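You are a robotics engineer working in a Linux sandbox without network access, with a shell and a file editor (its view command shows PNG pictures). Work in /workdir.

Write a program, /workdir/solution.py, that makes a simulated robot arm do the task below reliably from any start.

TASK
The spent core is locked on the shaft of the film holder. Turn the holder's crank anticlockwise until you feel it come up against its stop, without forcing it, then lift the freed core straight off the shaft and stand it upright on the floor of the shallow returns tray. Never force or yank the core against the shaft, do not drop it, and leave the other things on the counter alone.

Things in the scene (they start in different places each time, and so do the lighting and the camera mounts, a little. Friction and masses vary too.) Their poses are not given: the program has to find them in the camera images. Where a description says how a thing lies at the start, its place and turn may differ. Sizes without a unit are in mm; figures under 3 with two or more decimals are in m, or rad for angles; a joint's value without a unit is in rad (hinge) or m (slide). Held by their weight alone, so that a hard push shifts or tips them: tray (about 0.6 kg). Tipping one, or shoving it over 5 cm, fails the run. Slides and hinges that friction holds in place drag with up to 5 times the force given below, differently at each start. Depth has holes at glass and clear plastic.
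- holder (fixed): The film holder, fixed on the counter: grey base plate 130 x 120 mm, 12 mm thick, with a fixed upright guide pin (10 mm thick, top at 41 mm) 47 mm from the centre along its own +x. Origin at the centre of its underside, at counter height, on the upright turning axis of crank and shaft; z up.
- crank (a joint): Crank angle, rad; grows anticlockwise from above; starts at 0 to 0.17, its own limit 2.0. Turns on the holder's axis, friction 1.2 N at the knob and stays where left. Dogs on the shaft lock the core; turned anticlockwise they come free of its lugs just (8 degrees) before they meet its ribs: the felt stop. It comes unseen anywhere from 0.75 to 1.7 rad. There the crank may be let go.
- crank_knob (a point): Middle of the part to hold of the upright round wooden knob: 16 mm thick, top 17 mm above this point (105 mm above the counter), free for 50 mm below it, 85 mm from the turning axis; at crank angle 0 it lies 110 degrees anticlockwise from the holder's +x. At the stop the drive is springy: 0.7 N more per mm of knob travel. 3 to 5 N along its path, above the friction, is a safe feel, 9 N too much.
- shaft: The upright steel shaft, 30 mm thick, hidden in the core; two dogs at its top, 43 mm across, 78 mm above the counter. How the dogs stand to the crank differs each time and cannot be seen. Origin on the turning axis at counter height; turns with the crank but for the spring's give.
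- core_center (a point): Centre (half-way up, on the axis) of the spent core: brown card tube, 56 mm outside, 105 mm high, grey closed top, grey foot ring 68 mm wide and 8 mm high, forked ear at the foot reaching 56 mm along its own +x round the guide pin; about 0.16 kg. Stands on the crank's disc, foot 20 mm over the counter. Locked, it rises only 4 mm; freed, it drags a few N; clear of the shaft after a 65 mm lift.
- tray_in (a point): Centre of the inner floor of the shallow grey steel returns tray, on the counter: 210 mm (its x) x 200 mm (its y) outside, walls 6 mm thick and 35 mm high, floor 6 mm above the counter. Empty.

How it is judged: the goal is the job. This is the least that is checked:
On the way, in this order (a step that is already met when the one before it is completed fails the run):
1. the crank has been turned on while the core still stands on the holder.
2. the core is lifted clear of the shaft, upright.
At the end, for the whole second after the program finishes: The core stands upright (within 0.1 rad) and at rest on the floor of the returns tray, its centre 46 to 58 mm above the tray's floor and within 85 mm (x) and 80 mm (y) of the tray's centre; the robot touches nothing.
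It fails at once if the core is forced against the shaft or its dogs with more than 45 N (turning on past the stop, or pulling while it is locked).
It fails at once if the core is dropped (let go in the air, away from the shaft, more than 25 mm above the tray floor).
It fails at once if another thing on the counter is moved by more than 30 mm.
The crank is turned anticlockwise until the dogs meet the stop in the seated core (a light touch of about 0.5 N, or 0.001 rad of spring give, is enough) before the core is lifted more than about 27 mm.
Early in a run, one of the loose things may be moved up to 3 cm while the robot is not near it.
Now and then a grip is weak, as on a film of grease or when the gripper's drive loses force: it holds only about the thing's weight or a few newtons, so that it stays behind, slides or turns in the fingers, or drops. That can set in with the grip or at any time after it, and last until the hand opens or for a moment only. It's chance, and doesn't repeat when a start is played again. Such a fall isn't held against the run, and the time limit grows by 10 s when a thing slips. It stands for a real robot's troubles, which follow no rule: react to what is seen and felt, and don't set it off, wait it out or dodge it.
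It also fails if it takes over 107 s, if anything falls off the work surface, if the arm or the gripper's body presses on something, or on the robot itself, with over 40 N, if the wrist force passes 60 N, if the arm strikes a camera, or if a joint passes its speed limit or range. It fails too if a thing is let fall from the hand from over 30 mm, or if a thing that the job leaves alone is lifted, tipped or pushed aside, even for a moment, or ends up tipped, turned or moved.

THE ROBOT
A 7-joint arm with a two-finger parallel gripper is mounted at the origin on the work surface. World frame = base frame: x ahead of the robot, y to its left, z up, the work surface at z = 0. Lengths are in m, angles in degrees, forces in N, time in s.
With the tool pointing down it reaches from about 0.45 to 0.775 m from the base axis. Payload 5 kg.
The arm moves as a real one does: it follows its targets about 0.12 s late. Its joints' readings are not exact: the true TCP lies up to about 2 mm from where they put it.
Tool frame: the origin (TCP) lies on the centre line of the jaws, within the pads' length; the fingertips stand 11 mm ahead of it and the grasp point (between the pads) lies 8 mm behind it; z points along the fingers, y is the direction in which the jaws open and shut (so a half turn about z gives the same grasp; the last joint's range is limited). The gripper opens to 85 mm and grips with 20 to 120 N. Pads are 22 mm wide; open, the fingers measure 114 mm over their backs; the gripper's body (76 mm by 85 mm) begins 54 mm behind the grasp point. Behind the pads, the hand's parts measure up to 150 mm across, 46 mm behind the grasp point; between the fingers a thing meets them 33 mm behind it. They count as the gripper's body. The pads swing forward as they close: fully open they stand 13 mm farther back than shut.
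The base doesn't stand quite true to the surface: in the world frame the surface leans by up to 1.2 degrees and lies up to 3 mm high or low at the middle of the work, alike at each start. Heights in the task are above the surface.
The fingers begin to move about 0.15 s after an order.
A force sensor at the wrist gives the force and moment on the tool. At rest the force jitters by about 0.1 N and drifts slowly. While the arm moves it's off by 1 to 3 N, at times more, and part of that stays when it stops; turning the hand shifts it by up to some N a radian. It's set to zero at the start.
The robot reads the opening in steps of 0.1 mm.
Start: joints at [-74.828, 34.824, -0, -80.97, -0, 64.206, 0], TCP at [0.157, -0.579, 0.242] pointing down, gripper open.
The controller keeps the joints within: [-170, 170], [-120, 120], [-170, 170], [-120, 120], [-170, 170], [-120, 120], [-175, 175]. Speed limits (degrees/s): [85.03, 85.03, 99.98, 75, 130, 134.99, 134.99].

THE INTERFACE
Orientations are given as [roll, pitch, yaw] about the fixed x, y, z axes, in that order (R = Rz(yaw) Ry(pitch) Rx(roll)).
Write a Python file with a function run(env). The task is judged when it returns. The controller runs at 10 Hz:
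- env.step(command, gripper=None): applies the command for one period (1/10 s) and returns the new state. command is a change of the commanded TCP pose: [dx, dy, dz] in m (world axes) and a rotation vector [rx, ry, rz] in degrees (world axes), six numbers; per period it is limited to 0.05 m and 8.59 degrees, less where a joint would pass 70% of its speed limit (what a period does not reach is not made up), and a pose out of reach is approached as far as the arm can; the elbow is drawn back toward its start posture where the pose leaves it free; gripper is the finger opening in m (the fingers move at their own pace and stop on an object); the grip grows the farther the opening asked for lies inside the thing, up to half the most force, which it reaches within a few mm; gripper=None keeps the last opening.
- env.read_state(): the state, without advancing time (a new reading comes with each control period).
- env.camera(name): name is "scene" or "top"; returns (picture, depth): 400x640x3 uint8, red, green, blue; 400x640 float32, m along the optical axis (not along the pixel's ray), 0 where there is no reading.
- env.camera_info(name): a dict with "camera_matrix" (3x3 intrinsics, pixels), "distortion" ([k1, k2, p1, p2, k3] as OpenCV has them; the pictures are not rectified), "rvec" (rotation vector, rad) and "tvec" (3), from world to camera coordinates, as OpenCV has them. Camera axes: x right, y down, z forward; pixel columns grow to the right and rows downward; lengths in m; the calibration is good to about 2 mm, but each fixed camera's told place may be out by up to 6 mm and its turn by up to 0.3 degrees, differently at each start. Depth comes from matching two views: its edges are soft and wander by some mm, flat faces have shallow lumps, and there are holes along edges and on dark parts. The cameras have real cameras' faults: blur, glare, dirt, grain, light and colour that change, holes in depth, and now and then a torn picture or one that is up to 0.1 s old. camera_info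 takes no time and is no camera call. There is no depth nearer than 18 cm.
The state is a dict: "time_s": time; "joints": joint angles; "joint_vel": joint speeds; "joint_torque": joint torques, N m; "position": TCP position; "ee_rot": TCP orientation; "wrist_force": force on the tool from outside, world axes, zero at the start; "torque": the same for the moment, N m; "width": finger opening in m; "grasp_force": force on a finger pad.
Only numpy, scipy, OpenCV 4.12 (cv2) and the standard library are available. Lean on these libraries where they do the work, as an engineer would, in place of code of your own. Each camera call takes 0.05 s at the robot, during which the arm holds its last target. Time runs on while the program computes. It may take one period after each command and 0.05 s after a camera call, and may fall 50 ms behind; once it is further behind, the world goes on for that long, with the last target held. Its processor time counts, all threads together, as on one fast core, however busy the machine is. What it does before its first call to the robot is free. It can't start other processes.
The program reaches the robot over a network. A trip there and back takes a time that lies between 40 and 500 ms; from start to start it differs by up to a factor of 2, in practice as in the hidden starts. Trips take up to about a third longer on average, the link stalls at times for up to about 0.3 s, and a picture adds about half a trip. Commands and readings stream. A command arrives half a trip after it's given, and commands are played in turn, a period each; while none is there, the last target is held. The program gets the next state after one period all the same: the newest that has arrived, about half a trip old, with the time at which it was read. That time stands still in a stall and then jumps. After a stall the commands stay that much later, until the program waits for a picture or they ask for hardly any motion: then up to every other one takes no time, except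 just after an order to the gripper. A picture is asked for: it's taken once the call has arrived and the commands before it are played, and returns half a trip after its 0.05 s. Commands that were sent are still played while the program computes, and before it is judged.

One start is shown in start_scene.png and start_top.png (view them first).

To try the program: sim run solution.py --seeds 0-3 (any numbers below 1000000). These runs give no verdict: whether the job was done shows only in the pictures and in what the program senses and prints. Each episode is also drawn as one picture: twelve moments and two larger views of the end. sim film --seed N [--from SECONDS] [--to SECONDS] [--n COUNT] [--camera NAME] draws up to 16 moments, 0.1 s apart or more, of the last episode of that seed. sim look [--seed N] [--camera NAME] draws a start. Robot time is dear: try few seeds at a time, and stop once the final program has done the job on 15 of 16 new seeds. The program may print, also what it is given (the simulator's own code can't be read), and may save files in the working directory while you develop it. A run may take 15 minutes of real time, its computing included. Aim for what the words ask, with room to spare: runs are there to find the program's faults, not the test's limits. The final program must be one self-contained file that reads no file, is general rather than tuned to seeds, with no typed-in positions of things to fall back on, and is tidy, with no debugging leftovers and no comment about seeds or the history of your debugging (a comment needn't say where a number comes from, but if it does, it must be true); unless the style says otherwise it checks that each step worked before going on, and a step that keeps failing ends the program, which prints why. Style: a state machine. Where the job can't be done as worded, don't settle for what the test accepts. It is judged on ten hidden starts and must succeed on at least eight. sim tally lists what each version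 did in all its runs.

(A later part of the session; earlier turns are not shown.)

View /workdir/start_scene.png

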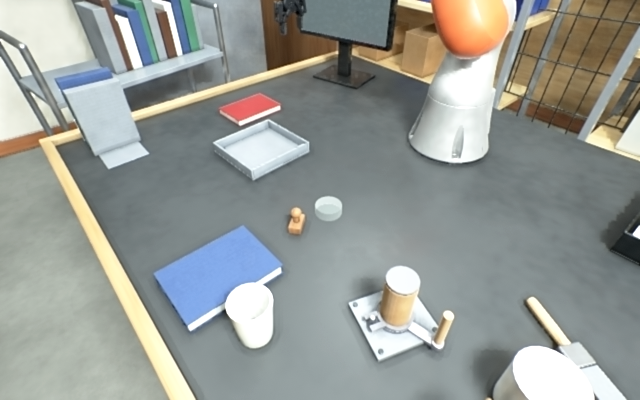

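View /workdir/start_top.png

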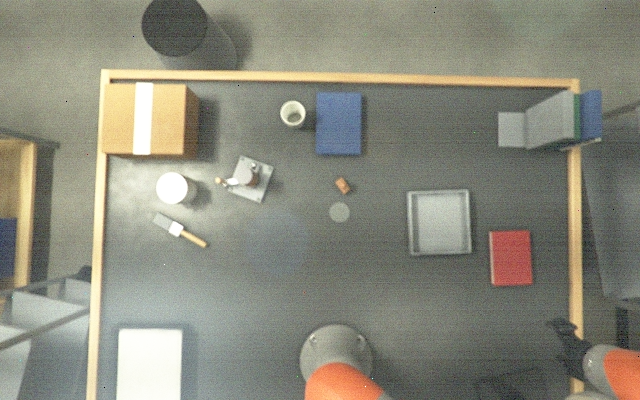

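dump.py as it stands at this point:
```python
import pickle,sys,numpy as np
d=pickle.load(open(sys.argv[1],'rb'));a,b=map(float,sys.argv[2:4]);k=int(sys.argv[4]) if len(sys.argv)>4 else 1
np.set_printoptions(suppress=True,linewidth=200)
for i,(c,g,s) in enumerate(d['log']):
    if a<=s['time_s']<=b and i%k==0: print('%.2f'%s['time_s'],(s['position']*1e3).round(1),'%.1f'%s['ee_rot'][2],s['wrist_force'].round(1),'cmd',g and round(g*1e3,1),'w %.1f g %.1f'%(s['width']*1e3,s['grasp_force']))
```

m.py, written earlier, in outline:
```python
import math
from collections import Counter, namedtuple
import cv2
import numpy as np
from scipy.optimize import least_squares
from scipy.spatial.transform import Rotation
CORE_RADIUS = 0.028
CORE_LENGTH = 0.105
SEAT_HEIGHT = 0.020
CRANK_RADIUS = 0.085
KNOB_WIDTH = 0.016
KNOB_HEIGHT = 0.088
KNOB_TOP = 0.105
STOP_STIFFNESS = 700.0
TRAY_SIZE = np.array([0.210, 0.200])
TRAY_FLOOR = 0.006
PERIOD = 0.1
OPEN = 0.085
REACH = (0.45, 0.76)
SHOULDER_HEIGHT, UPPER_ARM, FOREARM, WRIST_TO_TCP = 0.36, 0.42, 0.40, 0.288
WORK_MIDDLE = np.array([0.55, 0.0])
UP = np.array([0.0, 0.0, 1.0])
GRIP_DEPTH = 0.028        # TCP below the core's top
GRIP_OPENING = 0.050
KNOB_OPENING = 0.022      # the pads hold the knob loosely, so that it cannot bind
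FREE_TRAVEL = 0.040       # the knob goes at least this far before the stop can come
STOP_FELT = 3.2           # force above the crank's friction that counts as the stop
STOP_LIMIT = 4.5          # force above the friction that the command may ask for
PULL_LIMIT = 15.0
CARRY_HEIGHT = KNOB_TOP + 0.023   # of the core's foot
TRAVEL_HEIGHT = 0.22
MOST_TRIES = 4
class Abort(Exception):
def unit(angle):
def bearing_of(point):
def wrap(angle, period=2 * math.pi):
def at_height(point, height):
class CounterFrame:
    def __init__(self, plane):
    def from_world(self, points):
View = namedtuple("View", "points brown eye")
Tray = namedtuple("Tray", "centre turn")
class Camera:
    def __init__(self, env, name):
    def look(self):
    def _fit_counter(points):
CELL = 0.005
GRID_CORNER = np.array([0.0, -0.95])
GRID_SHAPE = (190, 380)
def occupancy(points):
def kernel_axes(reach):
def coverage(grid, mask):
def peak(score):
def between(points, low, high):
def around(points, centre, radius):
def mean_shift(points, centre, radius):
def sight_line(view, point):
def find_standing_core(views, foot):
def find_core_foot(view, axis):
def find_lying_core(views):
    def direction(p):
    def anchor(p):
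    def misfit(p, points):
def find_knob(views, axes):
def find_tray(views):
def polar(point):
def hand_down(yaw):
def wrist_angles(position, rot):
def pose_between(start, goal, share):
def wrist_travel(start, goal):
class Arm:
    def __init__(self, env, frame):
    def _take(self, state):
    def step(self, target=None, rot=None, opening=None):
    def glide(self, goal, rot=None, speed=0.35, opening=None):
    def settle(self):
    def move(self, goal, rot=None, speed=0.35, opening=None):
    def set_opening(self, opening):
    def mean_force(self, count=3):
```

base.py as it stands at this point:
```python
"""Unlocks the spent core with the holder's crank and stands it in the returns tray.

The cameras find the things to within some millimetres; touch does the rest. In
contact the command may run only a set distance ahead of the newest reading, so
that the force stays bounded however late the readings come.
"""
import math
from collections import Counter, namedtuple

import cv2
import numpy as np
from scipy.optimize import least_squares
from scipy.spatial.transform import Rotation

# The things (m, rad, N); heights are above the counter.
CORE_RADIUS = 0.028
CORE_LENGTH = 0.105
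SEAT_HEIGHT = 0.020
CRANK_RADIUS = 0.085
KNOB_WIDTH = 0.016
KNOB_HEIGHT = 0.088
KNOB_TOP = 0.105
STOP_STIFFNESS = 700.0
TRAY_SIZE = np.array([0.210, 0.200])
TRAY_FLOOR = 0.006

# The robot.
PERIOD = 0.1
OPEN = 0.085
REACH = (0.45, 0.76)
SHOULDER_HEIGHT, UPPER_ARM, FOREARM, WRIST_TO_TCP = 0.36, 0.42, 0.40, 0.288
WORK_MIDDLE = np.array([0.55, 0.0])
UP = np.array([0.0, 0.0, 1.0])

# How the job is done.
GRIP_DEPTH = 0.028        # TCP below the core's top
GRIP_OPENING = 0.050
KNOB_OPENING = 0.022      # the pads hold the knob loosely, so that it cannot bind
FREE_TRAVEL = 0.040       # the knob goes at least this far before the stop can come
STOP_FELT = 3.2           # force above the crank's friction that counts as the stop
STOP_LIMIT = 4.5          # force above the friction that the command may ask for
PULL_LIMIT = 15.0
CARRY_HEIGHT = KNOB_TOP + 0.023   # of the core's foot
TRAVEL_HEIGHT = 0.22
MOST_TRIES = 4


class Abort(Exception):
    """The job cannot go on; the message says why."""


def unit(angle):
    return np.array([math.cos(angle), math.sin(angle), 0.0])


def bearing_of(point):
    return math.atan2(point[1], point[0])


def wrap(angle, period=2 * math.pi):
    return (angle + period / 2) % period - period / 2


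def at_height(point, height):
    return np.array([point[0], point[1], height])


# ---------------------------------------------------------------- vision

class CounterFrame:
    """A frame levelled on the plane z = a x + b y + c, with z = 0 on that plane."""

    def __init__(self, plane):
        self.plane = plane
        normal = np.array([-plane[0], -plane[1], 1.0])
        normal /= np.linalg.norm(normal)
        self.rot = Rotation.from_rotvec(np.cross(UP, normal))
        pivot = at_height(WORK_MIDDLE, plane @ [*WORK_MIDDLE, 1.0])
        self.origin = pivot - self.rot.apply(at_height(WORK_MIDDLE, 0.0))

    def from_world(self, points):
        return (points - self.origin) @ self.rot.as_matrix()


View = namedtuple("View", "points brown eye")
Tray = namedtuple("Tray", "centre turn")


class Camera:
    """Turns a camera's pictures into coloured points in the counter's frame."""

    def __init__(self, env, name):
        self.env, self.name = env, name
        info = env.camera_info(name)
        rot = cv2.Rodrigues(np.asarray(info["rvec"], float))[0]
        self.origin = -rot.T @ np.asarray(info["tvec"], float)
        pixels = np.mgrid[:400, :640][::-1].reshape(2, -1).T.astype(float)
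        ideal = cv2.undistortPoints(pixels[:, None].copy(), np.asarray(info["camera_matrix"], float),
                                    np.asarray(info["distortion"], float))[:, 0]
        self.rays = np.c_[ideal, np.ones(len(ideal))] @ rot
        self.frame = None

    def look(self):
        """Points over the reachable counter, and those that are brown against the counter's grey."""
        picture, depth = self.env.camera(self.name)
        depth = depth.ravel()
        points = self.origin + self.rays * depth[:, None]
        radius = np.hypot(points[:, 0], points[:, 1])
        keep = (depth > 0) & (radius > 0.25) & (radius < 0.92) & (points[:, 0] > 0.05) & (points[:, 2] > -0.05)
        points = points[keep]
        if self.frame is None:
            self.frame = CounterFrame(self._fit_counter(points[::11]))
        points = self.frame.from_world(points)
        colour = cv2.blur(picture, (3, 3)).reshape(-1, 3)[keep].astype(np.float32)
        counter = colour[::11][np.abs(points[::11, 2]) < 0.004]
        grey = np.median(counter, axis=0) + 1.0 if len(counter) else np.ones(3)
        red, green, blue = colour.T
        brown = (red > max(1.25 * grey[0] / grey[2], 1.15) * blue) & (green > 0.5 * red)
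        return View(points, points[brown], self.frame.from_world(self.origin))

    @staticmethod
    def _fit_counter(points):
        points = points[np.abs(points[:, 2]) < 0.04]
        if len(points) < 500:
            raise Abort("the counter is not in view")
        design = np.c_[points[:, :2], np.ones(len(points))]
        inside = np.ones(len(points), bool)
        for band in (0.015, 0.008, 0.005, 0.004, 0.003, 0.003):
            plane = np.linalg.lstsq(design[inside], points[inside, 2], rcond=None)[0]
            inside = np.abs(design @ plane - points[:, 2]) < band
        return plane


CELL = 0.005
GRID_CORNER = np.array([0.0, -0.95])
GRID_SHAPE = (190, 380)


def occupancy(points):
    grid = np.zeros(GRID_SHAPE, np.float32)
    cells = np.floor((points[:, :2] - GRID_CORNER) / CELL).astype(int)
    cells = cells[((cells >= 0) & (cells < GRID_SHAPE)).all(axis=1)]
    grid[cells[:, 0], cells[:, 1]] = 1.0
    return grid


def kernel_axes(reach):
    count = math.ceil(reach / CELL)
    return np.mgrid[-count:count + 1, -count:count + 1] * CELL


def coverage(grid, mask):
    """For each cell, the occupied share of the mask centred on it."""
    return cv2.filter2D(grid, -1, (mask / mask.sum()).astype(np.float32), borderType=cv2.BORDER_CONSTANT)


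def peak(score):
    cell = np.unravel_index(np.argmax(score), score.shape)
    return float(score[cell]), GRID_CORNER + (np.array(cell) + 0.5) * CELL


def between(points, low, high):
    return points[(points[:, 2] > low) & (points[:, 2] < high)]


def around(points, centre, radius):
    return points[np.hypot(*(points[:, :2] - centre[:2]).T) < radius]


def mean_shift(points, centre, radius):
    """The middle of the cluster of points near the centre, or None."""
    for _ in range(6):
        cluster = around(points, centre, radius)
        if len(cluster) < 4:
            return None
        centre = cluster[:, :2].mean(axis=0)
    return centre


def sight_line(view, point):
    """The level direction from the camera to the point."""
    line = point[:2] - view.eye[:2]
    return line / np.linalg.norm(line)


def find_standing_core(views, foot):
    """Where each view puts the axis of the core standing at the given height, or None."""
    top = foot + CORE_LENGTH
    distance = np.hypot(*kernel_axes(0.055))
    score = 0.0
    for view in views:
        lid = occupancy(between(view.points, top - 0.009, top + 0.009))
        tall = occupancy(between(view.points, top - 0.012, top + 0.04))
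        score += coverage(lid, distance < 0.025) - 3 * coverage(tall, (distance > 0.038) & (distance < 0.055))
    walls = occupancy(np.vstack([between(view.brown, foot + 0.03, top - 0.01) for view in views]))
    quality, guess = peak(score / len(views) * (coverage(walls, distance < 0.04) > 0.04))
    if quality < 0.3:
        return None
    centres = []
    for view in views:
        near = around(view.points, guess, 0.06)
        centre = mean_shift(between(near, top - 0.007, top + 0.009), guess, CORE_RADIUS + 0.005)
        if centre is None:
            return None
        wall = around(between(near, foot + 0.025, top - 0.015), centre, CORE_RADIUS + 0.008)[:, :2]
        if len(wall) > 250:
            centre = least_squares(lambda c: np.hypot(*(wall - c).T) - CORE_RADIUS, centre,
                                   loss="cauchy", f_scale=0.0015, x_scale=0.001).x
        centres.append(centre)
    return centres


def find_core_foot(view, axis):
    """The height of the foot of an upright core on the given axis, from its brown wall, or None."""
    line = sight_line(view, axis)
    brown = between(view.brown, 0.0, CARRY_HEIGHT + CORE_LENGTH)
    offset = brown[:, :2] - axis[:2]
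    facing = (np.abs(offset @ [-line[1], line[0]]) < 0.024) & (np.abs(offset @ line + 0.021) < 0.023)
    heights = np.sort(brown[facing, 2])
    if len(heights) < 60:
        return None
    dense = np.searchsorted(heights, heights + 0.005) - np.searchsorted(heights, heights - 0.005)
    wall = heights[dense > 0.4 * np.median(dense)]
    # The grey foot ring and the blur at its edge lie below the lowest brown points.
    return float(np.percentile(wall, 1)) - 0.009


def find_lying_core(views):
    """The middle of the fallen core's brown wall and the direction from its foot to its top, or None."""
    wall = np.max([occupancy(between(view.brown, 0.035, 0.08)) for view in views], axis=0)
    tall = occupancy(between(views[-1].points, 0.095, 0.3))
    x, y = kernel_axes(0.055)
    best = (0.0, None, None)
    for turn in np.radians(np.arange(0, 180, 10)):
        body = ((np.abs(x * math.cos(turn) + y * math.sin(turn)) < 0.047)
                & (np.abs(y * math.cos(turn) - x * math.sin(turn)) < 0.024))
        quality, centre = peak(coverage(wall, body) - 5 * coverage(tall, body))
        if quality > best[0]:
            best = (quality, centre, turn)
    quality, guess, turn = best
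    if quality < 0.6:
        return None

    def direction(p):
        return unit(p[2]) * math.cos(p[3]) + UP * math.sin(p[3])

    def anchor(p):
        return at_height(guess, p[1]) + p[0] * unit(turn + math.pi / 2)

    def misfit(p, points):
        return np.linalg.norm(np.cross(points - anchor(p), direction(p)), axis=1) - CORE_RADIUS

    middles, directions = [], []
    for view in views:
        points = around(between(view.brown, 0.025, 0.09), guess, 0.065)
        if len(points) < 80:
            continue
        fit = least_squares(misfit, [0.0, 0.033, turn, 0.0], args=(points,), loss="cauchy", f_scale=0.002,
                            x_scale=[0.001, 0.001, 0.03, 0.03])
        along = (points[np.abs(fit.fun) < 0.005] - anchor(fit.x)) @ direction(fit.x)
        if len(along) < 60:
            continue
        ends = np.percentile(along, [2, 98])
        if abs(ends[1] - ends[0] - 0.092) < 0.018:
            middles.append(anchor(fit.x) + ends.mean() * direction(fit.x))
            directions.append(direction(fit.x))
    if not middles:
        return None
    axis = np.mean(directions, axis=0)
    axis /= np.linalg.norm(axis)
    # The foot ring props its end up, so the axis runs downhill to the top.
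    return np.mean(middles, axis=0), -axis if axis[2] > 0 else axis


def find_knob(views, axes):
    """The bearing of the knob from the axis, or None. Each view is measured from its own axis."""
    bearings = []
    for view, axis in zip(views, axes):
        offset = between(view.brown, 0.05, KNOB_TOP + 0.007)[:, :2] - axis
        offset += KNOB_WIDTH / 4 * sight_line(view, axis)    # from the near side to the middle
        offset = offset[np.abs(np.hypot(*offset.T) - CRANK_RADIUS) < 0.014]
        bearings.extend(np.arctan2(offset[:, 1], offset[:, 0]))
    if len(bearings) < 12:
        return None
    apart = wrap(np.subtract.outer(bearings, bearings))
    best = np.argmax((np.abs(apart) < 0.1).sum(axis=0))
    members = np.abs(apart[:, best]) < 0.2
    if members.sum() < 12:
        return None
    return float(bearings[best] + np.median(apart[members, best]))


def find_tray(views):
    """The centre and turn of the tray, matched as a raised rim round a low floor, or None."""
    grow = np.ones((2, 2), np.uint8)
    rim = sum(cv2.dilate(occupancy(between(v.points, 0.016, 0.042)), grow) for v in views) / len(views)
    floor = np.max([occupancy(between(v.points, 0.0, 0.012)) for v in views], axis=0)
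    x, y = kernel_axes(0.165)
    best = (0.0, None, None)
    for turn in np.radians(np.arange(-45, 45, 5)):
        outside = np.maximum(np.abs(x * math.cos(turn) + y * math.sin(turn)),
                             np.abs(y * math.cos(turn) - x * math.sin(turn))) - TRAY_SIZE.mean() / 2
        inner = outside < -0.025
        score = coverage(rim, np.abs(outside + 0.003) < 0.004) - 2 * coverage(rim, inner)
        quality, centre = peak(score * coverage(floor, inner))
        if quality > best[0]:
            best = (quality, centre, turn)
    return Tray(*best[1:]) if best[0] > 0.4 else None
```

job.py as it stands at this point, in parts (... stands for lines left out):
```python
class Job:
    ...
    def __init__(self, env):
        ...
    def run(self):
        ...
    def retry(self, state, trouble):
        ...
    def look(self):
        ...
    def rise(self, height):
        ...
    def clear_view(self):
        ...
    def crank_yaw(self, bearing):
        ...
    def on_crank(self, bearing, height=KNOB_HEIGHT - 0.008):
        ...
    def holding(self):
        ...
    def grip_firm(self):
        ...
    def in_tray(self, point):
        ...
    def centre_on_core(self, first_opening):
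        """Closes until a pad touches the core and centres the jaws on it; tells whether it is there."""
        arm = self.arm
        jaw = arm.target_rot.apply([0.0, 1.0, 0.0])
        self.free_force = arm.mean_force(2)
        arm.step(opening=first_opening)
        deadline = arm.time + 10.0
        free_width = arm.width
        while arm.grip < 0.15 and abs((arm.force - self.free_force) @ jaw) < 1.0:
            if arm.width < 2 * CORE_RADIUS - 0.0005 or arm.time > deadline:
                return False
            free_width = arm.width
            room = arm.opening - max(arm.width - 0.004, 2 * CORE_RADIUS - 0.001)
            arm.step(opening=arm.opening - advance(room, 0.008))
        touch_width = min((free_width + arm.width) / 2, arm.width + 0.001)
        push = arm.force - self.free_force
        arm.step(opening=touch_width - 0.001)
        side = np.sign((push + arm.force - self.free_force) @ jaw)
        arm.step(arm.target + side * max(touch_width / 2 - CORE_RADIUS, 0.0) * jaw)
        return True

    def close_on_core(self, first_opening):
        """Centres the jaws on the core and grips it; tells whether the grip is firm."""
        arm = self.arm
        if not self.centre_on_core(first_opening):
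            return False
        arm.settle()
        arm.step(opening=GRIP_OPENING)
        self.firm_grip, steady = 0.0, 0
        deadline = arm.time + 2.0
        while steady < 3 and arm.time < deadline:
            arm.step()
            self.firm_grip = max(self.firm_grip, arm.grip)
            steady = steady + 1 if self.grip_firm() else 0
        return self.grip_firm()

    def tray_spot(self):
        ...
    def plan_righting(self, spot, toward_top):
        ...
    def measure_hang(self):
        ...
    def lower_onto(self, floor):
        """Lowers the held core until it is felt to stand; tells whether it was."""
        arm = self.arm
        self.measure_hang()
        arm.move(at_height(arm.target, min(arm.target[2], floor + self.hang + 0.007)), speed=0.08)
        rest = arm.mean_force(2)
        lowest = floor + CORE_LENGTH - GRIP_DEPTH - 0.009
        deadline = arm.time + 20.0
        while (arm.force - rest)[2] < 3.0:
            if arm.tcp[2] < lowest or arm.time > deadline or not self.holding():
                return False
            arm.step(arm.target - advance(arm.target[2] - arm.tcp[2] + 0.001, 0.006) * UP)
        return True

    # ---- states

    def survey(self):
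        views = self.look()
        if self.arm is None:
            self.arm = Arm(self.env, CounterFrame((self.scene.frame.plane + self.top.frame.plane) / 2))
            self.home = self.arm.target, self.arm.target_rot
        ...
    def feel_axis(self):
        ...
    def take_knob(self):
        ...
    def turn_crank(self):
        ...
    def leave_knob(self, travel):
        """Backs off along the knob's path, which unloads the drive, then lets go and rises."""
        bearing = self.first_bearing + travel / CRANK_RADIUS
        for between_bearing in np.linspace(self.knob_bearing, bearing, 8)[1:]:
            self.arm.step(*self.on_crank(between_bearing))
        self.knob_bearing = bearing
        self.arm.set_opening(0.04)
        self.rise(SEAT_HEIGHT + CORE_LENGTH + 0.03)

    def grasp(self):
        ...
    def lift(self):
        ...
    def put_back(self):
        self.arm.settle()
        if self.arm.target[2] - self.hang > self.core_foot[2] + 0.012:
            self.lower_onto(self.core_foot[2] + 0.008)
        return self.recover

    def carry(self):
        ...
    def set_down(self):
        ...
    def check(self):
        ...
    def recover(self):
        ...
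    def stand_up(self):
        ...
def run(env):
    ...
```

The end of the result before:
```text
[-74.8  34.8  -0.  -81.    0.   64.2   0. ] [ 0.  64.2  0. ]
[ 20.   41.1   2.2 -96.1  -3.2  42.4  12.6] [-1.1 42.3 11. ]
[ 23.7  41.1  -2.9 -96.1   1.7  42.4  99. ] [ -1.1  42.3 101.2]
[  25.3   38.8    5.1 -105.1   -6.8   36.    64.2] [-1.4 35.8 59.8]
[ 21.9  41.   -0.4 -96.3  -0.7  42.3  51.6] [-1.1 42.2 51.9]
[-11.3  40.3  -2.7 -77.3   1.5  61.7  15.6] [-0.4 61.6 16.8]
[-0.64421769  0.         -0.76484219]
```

```bash
cd /workdir; cat base.py arm.py job.py inj_drop.py log.py > t.py; sim run t.py --seeds 20-23
```

```text
seed 20: ran (59.43 s, 0.7 s of it while the program computed)
  peaks (forces smoothed over 0.04 s; joint_speed as a share of its limit): {'wrist_N': 14.49, 'joint_speed': 0.48}
  printed:
      [survey 0.0]  [feel_axis 0.5]  [take_knob 15.6]  [turn_crank 19.3]stop felt after 1.65 rad
      [grasp 34.0]  [lift 40.6]  [carry 47.7] DROP at 10 (foot 123.6 exp 128.0 )the core has slid down in the fingers
    the core has slipped from the fingers; going on with recover
      [recover 50.4] (foot None exp -77.0 ) (lying (array([ 0.44307565, -0.08430768,  0.02709677]), array([-0.95616643, -0.28597863, -0.06294424])) )  [stand_up 57.3]stopped: the fallen core lies where the arm cannot stand it up
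    logs/11_16995.pkl
seed 21: ran (82.63 s, 0.78 s of it while the program computed)
  peaks (forces smoothed over 0.04 s; joint_speed as a share of its limit): {'wrist_N': 10.24, 'joint_speed': 0.51}
  printed:
      [survey 0.0]  [feel_axis 0.5]  [take_knob 17.3]  [turn_crank 21.0]stop felt after 1.01 rad
      [grasp 30.4]  [lift 36.7]  [carry 43.5] DROP at 8 (foot 128.7 exp 128.0 )the core has slipped from the fingers; going on with recover
      [recover 47.0] (foot None exp -77.0 ) (lying (array([0.65411061, 0.09099979, 0.02618073]), array([ 0.61681336, -0.78662948, -0.0274835 ])) )  [stand_up 51.7]  [carry 71.4] (foot 142.1 exp 143.0 )  [set_down 73.3] (foot None exp 61.0 )  [check 80.9]the core stands in the tray
    logs/13_16994.pkl
seed 22: ran (56.38 s, 0.72 s of it while the program computed)
  peaks (forces smoothed over 0.04 s; joint_speed as a share of its limit): {'wrist_N': 16.17, 'joint_speed': 0.5}
  printed:
      [survey 0.0]  [feel_axis 0.4]  [take_knob 14.9]  [turn_crank 18.9]stop felt after 1.48 rad
      [grasp 32.7]  [lift 38.8]  [carry 45.5] DROP at 6 (foot 127.2 exp 128.0 )the core has slipped from the fingers; going on with recover
      [recover 47.5] (foot None exp -77.0 ) (lying (array([ 0.64927736, -0.00805193,  0.0266262 ]), array([ 0.35001472, -0.93635119, -0.02713183])) )  [stand_up 54.1]stopped: the fallen core lies too close to something for the fingers
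    logs/10_16998.pkl
seed 23: ran (81.86 s, 0.92 s of it while the program computed)
  peaks (forces smoothed over 0.04 s; joint_speed as a share of its limit): {'wrist_N': 12.02, 'joint_speed': 0.49}
  printed:
      [survey 0.0]  [feel_axis 0.4]  [take_knob 16.3]  [turn_crank 20.0]stop felt after 1.44 rad
      [grasp 32.0]  [lift 38.6]  [carry 45.6] DROP at 9 (foot 127.5 exp 128.0 )the core has slipped from the fingers; going on with recover
      [recover 48.5] (foot None exp -77.0 ) (lying (array([0.5594614 , 0.03697196, 0.0267745 ]), array([-0.60868617, -0.79320875, -0.01791715])) )  [stand_up 53.3]  [carry 71.3] (foot 133.3 exp 143.0 )  [set_down 73.1] (foot 51.9 exp 61.0 )  [check 80.2]the core stands in the tray
    logs/12_16999.pkl
seed 20 drawn, picture: /workdir/pics/film_20_20.png
seed 21 drawn, picture: /workdir/pics/film_20_21.png
seed 22 drawn, picture: /workdir/pics/film_20_22.png
seed 23 drawn, picture: /workdir/pics/film_20_23.png
4 run
```

View /workdir/pics/film_20_21.png

View /workdir/pics/film_20_23.png

```bash
cd /workdir; python3 -c "
import cv2,numpy as np
cv2.imwrite('a.png',np.vstack([cv2.imread('pics/film_20_%d.png'%s)[675:] for s in (20,22)]))"; python3 dump.py logs/13_16994.pkl 51 81 6
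```

View /workdir/a.png

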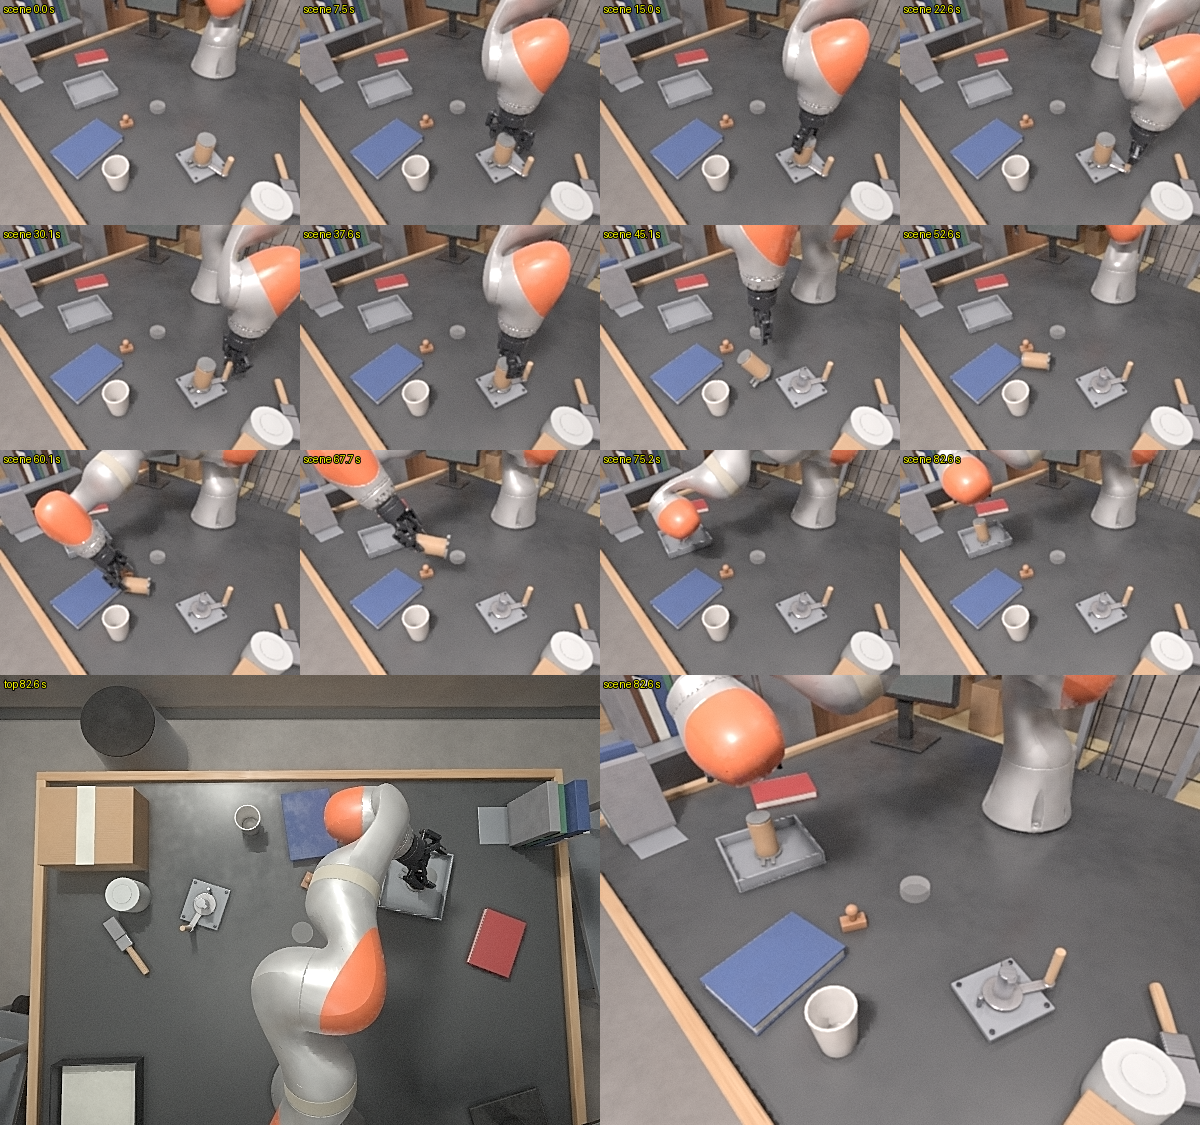

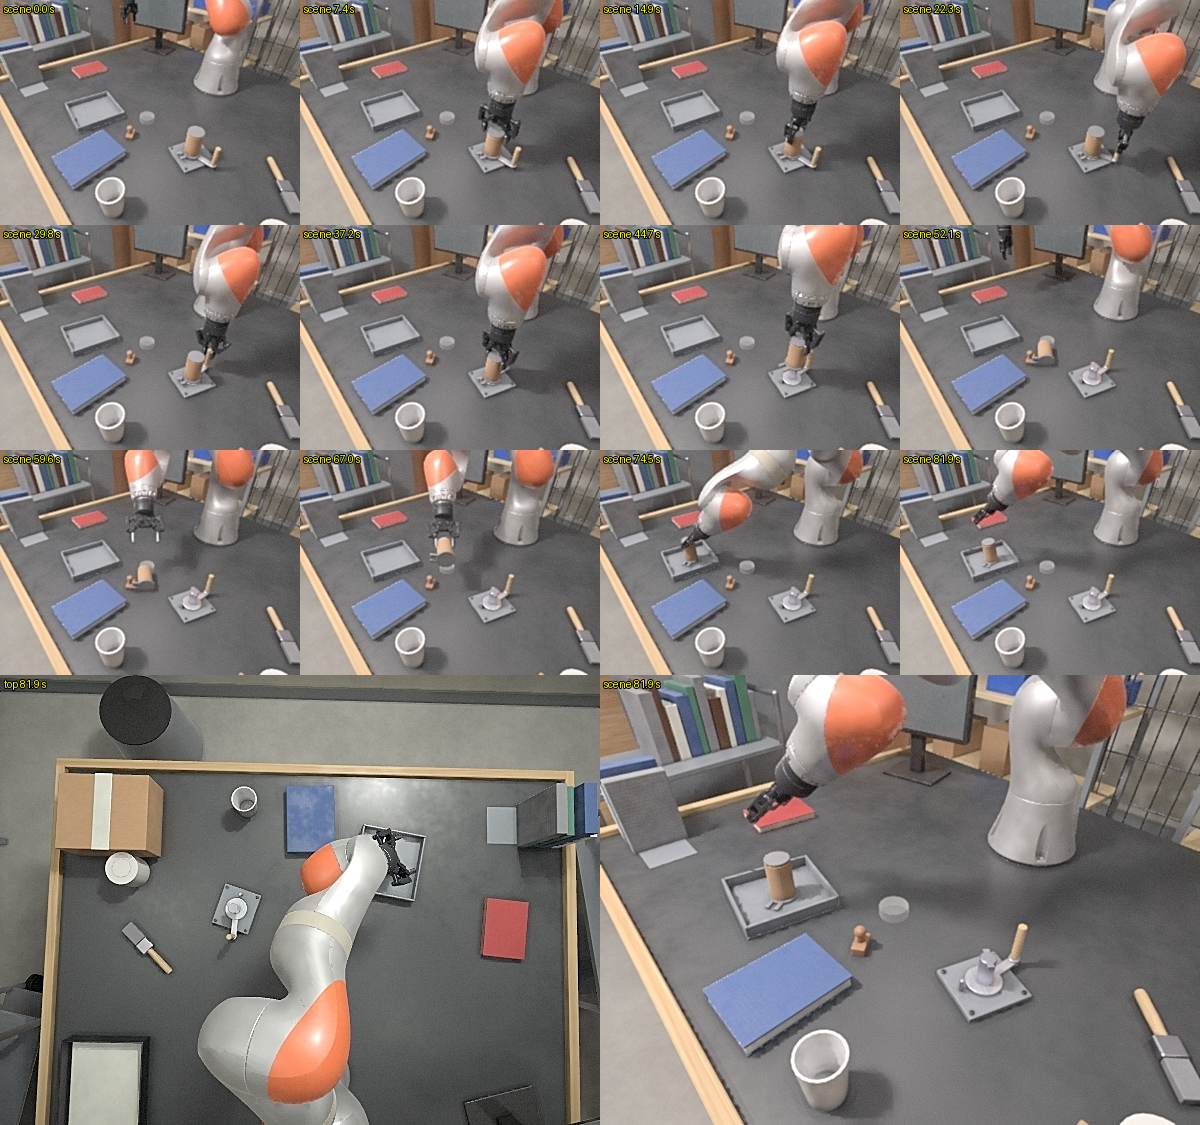

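```text
51.42 [ 160.  -578.9  242.2] -74.6 [-0.5 -0.1 -0.4] cmd None w 85.0 g 0.0
52.83 [ 157.5 -579.   242.3] -74.8 [-0.3  0.1  0.2] cmd None w 85.0 g 0.0
53.42 [ 189.4 -572.1  241.8] -74.0 [ 0.4  0.3 -0.7] cmd None w 85.0 g 0.0
54.02 [ 273.5 -545.   240.4] -71.7 [ 0.6 -0.4  0.1] cmd None w 85.0 g 0.0
54.61 [ 385.8 -485.5  238.1] -68.5 [-0.5  0.5  0. ] cmd None w 85.0 g 0.0
55.20 [ 505.1 -381.4  234.8] -64.6 [-0.9 -1.9 -0.2] cmd None w 85.0 g 0.0
55.81 [ 600.2 -240.4  230.7] -60.3 [-0.3  0.6  1.6] cmd None w 85.0 g 0.0
56.42 [652.1 -94.6 226.4] -56.3 [1.1 0.5 1.9] cmd None w 85.0 g 0.0
57.02 [667.6  14.5 223.1] -53.3 [ 0.5  0.4 -0.9] cmd None w 85.0 g 0.0
57.62 [668.6  67.2 221.5] -51.8 [-0.1  0.3 -0.2] cmd None w 85.0 g 0.0
58.23 [668.5  70.8 221.1] -51.7 [ 0.2 -0.   0.3] cmd None w 85.0 g 0.0
58.81 [668.8  70.7 196.2] -51.7 [-0.2  0.5  1. ] cmd None w 85.0 g 0.0
59.42 [669.4  70.5 133.8] -51.7 [ 0.4  0.6 -0.3] cmd None w 85.0 g 0.0
60.00 [670.   70.3  68.4] -51.7 [-0.5  0.4  0.7] cmd None w 85.0 g 0.0
60.62 [670.3  70.1  27.9] -51.7 [0.5 0.2 0.2] cmd None w 85.0 g 0.0
61.23 [670.4  70.1  25.2] -51.7 [0.1 0.2 0.2] cmd 78.0 w 85.0 g 0.0
61.83 [670.4  70.1  25.2] -51.7 [0.1 0.3 0.1] cmd 75.6 w 78.0 g 0.0
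62.42 [670.4  70.1  25.2] -51.7 [-0.   0.2  0.3] cmd 70.8 w 73.2 g 0.0
63.01 [670.4  70.1  25.1] -51.7 [0.1 0.2 0.3] cmd 66.0 w 68.5 g 0.0
63.62 [670.4  70.1  25.2] -51.7 [-0.2  0.1  0.3] cmd 61.2 w 63.6 g 0.1
64.21 [670.3  70.1  25.2] -51.7 [-0.1 -0.2  0.4] cmd 59.0 w 58.8 g 0.2
64.82 [668.8  68.9  25.2] -51.7 [0.1 0.1 0.2] cmd 50.0 w 58.9 g 0.0
65.42 [668.9  68.9  25.5] -51.7 [ 0.2 -0.5  6.5] cmd None w 54.7 g 63.6
66.03 [668.4  69.   50.8] -51.7 [ 0.7  0.3 -2.5] cmd None w 54.7 g 63.3
66.62 [667.4  69.8 143.2] -51.7 [-0.2  0.4 -2.4] cmd None w 54.6 g 65.9
67.22 [666.4  70.4 215.5] -51.7 [-0.2  0.1 -1. ] cmd None w 54.6 g 65.9
67.82 [668.3  59.5 221.3] -53.9 [ 0.1 -0.5 -1.3] cmd None w 54.6 g 66.0
68.41 [675.4   9.3 221.7] -62.3 [ 0.7  0.3 -1.9] cmd None w 54.6 g 65.9
69.03 [678.9 -76.9 222.3] -73.4 [-0.2  0.3 -2.1] cmd None w 54.6 g 65.9
69.62 [ 669.7 -174.1  223. ] -84.7 [ 0.4 -0.7 -1.9] cmd None w 54.6 g 65.9
70.22 [ 650.3 -258.4  223.6] -96.6 [ 1.  -0.9 -1.9] cmd None w 54.6 g 66.0
70.83 [ 631.1 -314.3  223.9] -108.5 [ 0.1 -0.5 -1.1] cmd None w 54.6 g 66.0
71.42 [ 624.6 -330.5  224. ] -113.2 [-0.1 -0.5 -1.9] cmd None w 54.6 g 66.0
72.32 [ 624.6 -330.6  223.2] -113.2 [-0.1 -0.1 -1.2] cmd None w 54.6 g 66.0
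72.93 [ 625.5 -331.2  153.3] -113.2 [ 0.3  0.2 -2.7] cmd None w 54.6 g 66.0
73.83 [ 625.7 -331.3  142. ] -113.2 [ 0.3 -0.4 -1.6] cmd None w 54.6 g 66.0
74.41 [ 626.  -331.5  114.8] -113.2 [-0.2 -0.6 -2.6] cmd None w 54.6 g 66.0
75.02 [ 626.1 -331.6  104.1] -113.2 [ 0.2 -0.6 -1.5] cmd None w 54.6 g 66.0
75.62 [ 626.2 -331.6  103. ] -113.2 [ 0.  -0.6 -1.5] cmd None w 54.6 g 66.0
76.22 [ 626.2 -331.6  101.5] -113.2 [ 0.4 -0.6 -1.8] cmd None w 54.6 g 66.0
76.79 [ 626.2 -331.6  100.1] -113.2 [ 0.3 -0.5 -1.8] cmd None w 54.6 g 66.0
77.42 [ 626.2 -331.6   98.5] -113.2 [ 0.2 -0.3 -1.6] cmd None w 54.6 g 66.0
78.01 [ 626.2 -331.7   97. ] -113.2 [ 0.1 -0.5 -1.6] cmd None w 54.6 g 66.0
78.60 [ 626.2 -331.8   95.7] -113.2 [-0.6 -1.   2. ] cmd None w 54.6 g 66.0
79.22 [ 626.3 -331.7   95. ] -113.2 [ 0.2 -0.3  0.2] cmd None w 85.0 g 0.0
79.82 [ 626.  -331.5  116.2] -113.2 [ 0.1 -0.9 -0.1] cmd None w 85.0 g 0.0
80.42 [ 624.9 -330.8  206.6] -113.3 [ 0.8  0.5 -0. ] cmd None w 85.0 g 0.0
```

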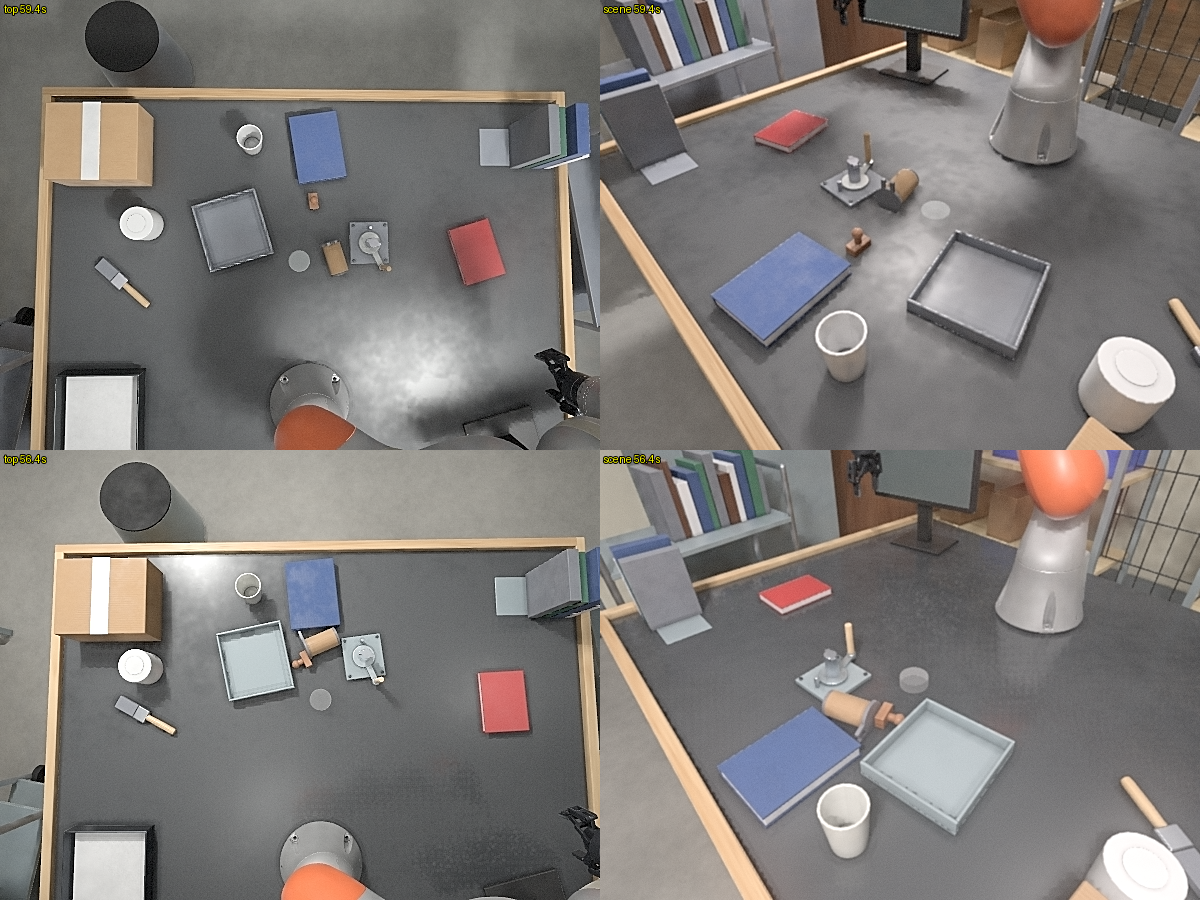

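```bash
cd /workdir; cat > v5.py <<'E'
from m import *
import pickle,glob
class Env:
    def __init__(s,d): s.d=d; s.k=0
    def camera_info(s,n): return s.d['info'][n]
    def camera(s,n): return s.d['pics'][s.k][2]
for f in sorted(glob.glob('logs/*.pkl')):
    d=pickle.load(open(f,'rb'));e=Env(d)
    if len(d['pics'])<4: continue
    cams={n:Camera(e,n) for n in('scene','top')}
    V=[]
    for e.k,(n,i,_) in enumerate(d['pics']): V.append(cams[n].look())
    fr=CounterFrame(np.mean([c.frame.plane for c in cams.values()],0))
    L=d['log'];F=np.array([s['wrist_force'] for _,_,s in L]);k=np.linalg.norm(F,axis=1).argmax()
    held=[s for _,_,s in L if s['grasp_force']>30]
    print(f,'peak at %.1f'%L[k][2]['time_s'],F[k].round(1),'last held h %.1f'%(fr.from_world(held[-1]['position'])[2]*1e3-83),'trays',[np.round(t.centre,3) if t else None for t in (find_tray(V[:2]),find_tray(V[2:4]))])
    for j in range(5,len(V)):
        if d['pics'][j][0]=='top':
            r=find_lying_core(V[j-1:j+1])
            if r is None: continue
            m,a=r;a=unit(bearing_of(a))
            for v in V[j-1:j+1]:
                q=between(v.points,.02,.1)-at_height(m,0);al=q@a;la=abs(q@np.cross(UP,a))
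                print('    ',[round(np.percentile(q[(s*al>.025)&(s*al<.06)&(la<.02),2],90)*1e3,1) for s in(-1,1)])
E
python3 v5.py
```

```text
logs/10_16998.pkl peak at 38.6 [-5.7  5.  23.2] last held h 121.9 trays [array([0.582, 0.208]), array([0.602, 0.193])]
     [np.float64(56.7), np.float64(56.7)]
     [np.float64(58.2), np.float64(54.1)]
logs/11_16995.pkl peak at 40.4 [-4.   0.8 14.1] last held h 126.4 trays [array([0.532, 0.258]), array([0.532, 0.233])]
     [np.float64(69.0), np.float64(53.6)]
     [np.float64(62.4), np.float64(56.9)]
logs/12_16999.pkl peak at 38.6 [-3.7  1.4 11.2] last held h 9.1 trays [array([ 0.652, -0.212]), array([ 0.662, -0.237])]
     [np.float64(58.0), np.float64(56.4)]
     [np.float64(57.8), np.float64(55.3)]
logs/13_16994.pkl peak at 36.5 [-1.9 -1.1  9.6] last held h 8.2 trays [array([ 0.612, -0.302]), array([ 0.628, -0.332])]
     [np.float64(67.3), np.float64(54.6)]
     [np.float64(61.0), np.float64(56.6)]
logs/2_8389.pkl peak at 54.4 [-6.9  0.6 19.9] last held h 1.2 trays [array([ 0.562, -0.102]), array([ 0.568, -0.122])]
logs/3_9449.pkl peak at 33.1 [-7.5 -6.8 11.3] last held h 51.5 trays [array([ 0.538, -0.322]), array([ 0.552, -0.332])]
logs/4_10633.pkl peak at 52.0 [-2.9 -2.2 16.8] last held h -0.0 trays [array([0.608, 0.298]), array([0.592, 0.302])]
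logs/5_10632.pkl peak at 52.1 [-4.4 -4.5 23.3] last held h 0.5 trays [array([0.503, 0.288]), array([0.498, 0.263])]
logs/6_10636.pkl peak at 53.4 [-4.   1.6 18.4] last held h 1.7 trays [array([ 0.588, -0.288]), array([ 0.592, -0.308])]
logs/7_10631.pkl peak at 57.8 [-6.6  2.8 23.7] last held h 0.3 trays [array([ 0.588, -0.237]), array([ 0.582, -0.207])]
logs/8_12045.pkl peak at 52.2 [-6.3 -3.2 21.1] last held h -1.2 trays [array([0.552, 0.183]), array([0.578, 0.198])]
logs/9_11991.pkl peak at 56.3 [-3.6 -1.2 16.8] last held h -0.5 trays [array([0.628, 0.173]), array([0.648, 0.167])]
```

```bash
cd /workdir; python3 - <<'E'
s=open('base.py').read()
s=s.replace('''    # The foot ring props its end up, so the axis runs downhill to the top.
    return np.mean(middles, axis=0), -axis if axis[2] > 0 else axis
''','''    middle = np.mean(middles, axis=0)
    # The foot ring props its end up: the axis climbs toward the foot, and that end stands higher.
    climb = axis[2] * CORE_LENGTH
    for view in views:
        for sign in (1, -1):
            end = around(between(view.points, 0.02, 0.1), middle + sign * 0.042 * axis, 0.02)
            climb += sign * (np.percentile(end[:, 2], 90) if len(end) else 2 * CORE_RADIUS) / len(views)
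    middle[2] = max(middle[2], CORE_RADIUS + 0.002)
    level = unit(bearing_of(-axis if climb > 0 else axis))
    sag = math.asin(abs(axis[2]))
    return middle, level * math.cos(sag) - UP * math.sin(sag)
''')
open('base.py','w').write(s)
s=open('job.py').read()
a=s.index("        arm.move(at_height(arm.target, min(arm.target[2], floor"); b=s.index("    # ---- states")
s=s[:a]+'''        rest = arm.mean_force(2)
        lowest = floor + CORE_LENGTH - GRIP_DEPTH - 0.009
        deadline = arm.time + 25.0
        while self.holding() and arm.tcp[2] > lowest and arm.time < deadline:
            gap = arm.tcp[2] - self.hang - floor
            if (arm.force - rest)[2] > (3.0 if gap < 0.008 else 12.0):
                return True
            lead = np.clip(gap - 0.005, 0.0008, 0.012)
            arm.step(arm.target - advance(arm.target[2] - arm.tcp[2] + lead, 0.04) * UP)
        return False

'''+s[b:]
s=s.replace("self.lower_onto(self.core_foot[2] + 0.008)","self.lower_onto(self.core_foot[2])")
s=s.replace('''        arm.step(opening=GRIP_OPENING)
''','''        # The pads swing forward as they tighten; rising a little keeps them from pressing the core down.
        arm.step(opening=GRIP_OPENING)
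        arm.step(arm.target + 0.0004 * UP)
''')
s=s.replace('''        arm = self.arm
        if not self.lower_onto(TRAY_FLOOR) and self.holding():
            foot = find_core_foot(self.scene.look(), arm.target)
            if foot is None or foot > TRAY_FLOOR + 0.015:
                raise Abort("the tray's floor is not felt under the core")
''','''        arm = self.arm
        felt = self.lower_onto(TRAY_FLOOR)
        if self.holding() and (not felt or arm.tcp[2] - self.hang > TRAY_FLOOR + 0.015):
            foot = find_core_foot(self.scene.look(), arm.target)
            if foot is None or foot > TRAY_FLOOR + 0.015:
                raise Abort("the core does not come to rest on the tray's floor")
''')
s=s.replace("between_bearing","step_bearing")
open('job.py','w').write(s)
E
cat > inj_lock.py <<'E'

_turn=Job.turn_crank
def turn_crank(self):
    if not hasattr(self,'faked'):
        self.faked=True; print(' FAKE EARLY STOP',end='')
        take=self.arm._take
        def t(state):
            take(state)
            s=wrap(bearing_of(self.arm.tcp-self.axis)-self.first_bearing)*CRANK_RADIUS
            if s>.040: self.arm.grip+=(s-.040)*600
        self.arm._take=t
        r=_turn(self); self.arm._take=take; return r
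    return _turn(self)
Job.turn_crank=turn_crank
E
cat > inj_weak.py <<'E'

_lift=Job.lift
def lift(self):
    if not hasattr(self,'weak'):
        self.weak=True
        arm=self.arm; st=arm.step; z=arm.target[2]; done=[]
        def step(t=None,r=None,o=None,opening=None):
            o=opening if o is None else o
            if not done and arm.target[2]>z+.028: done.append(1); o=0.0554; print(' WEAKEN',end='')
            return st(t,r,o)
        arm.step=step
    return _lift(self)
Job.lift=lift
E
cat base.py arm.py job.py inj_lock.py log.py > t.py; cat base.py arm.py job.py inj_weak.py log.py > t2.py; sim run t.py --seeds 11; sim run t2.py --seeds 31-32; cat base.py arm.py > m.py; python3 v5.py | grep -A2 -E 'logs/1[0-3]_' | head -12
```

```text
seed 11: ran (71.28 s, 1.1 s of it while the program computed)
  peaks (forces smoothed over 0.04 s; joint_speed as a share of its limit): {'wrist_N': 27.45, 'joint_speed': 0.48}
  printed:
      [survey 0.0]  [feel_axis 0.5]  [take_knob 16.2]  [turn_crank 19.9] FAKE EARLY STOPstop felt after 0.47 rad
      [grasp 25.2]  [lift 31.0]the core binds; going on with put_back
      [put_back 31.0]  [recover 33.6] (foot 21.2 exp -77.0 )  [grasp 35.9]  [lift 42.3]the core binds; going on with put_back
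      [put_back 42.3]  [recover 44.8] (foot 21.3 exp -77.0 )  [grasp 47.0]  [lift 53.6]the core binds; going on with put_back
      [put_back 53.6]  [recover 56.2] (foot 21.5 exp -77.0 )  [grasp 58.4]  [lift 64.7]the core binds; going on with put_back
      [put_back 64.7]  [recover 67.2] (foot 21.1 exp -77.0 )stopped: grasp keeps failing: the core binds
    logs/14_21814.pkl
seed 11 drawn, picture: /workdir/pics/film_21_11.png
1 run
seed 31: ran (76.27 s, 0.58 s of it while the program computed)
  peaks (forces smoothed over 0.04 s; joint_speed as a share of its limit): {'wrist_N': 11.99, 'joint_speed': 0.52}
  printed:
      [survey 0.0]  [feel_axis 0.4]  [take_knob 15.7]  [turn_crank 19.6]stop felt after 1.33 rad
      [grasp 30.7]  [lift 37.2] WEAKENthe grip has weakened; going on with put_back
      [put_back 41.9] (foot 65.0 exp 65.6 )  [recover 47.7] (foot 21.3 exp -77.0 )  [grasp 49.9]  [lift 56.8]  [carry 63.3] (foot 127.0 exp 128.0 )  [set_down 66.9] (foot 52.8 exp 51.0 )  [check 74.6]the core stands in the tray
    logs/15_23172.pkl
seed 32: ran (76.52 s, 0.46 s of it while the program computed)
  peaks (forces smoothed over 0.04 s; joint_speed as a share of its limit): {'wrist_N': 17.31, 'joint_speed': 0.48}
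  printed:
      [survey 0.0]  [feel_axis 0.5]  [take_knob 14.0]  [turn_crank 17.7]stop felt after 1.23 rad
      [grasp 29.7]  [lift 36.6] WEAKENthe grip has weakened; going on with put_back
      [put_back 41.8] (foot 62.6 exp 62.9 )  [recover 47.8] (foot 19.2 exp -77.0 )  [grasp 50.0]  [lift 57.0]  [carry 64.0] (foot 126.8 exp 128.0 )  [set_down 67.5] (foot 50.8 exp 51.0 )  [check 74.8]the core stands in the tray
    logs/16_23173.pkl
seed 31 drawn, picture: /workdir/pics/film_23_31.png
seed 32 drawn, picture: /workdir/pics/film_23_32.png
2 run
logs/10_16998.pkl peak at 38.6 [-5.7  5.  23.2] last held h 121.9 trays [array([0.582, 0.208]), array([0.602, 0.193])]
     [np.float64(56.7), np.float64(56.7)]
     [np.float64(58.2), np.float64(54.1)]
logs/11_16995.pkl peak at 40.4 [-4.   0.8 14.1] last held h 126.4 trays [array([0.532, 0.258]), array([0.532, 0.233])]
     [np.float64(69.0), np.float64(53.6)]
     [np.float64(62.4), np.float64(56.9)]
logs/12_16999.pkl peak at 38.6 [-3.7  1.4 11.2] last held h 9.1 trays [array([ 0.652, -0.212]), array([ 0.662, -0.237])]
     [np.float64(58.0), np.float64(56.4)]
     [np.float64(57.8), np.float64(55.3)]
logs/13_16994.pkl peak at 36.5 [-1.9 -1.1  9.6] last held h 8.2 trays [array([ 0.612, -0.302]), array([ 0.628, -0.332])]
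     [np.float64(67.3), np.float64(54.6)]
     [np.float64(61.0), np.float64(56.6)]
```

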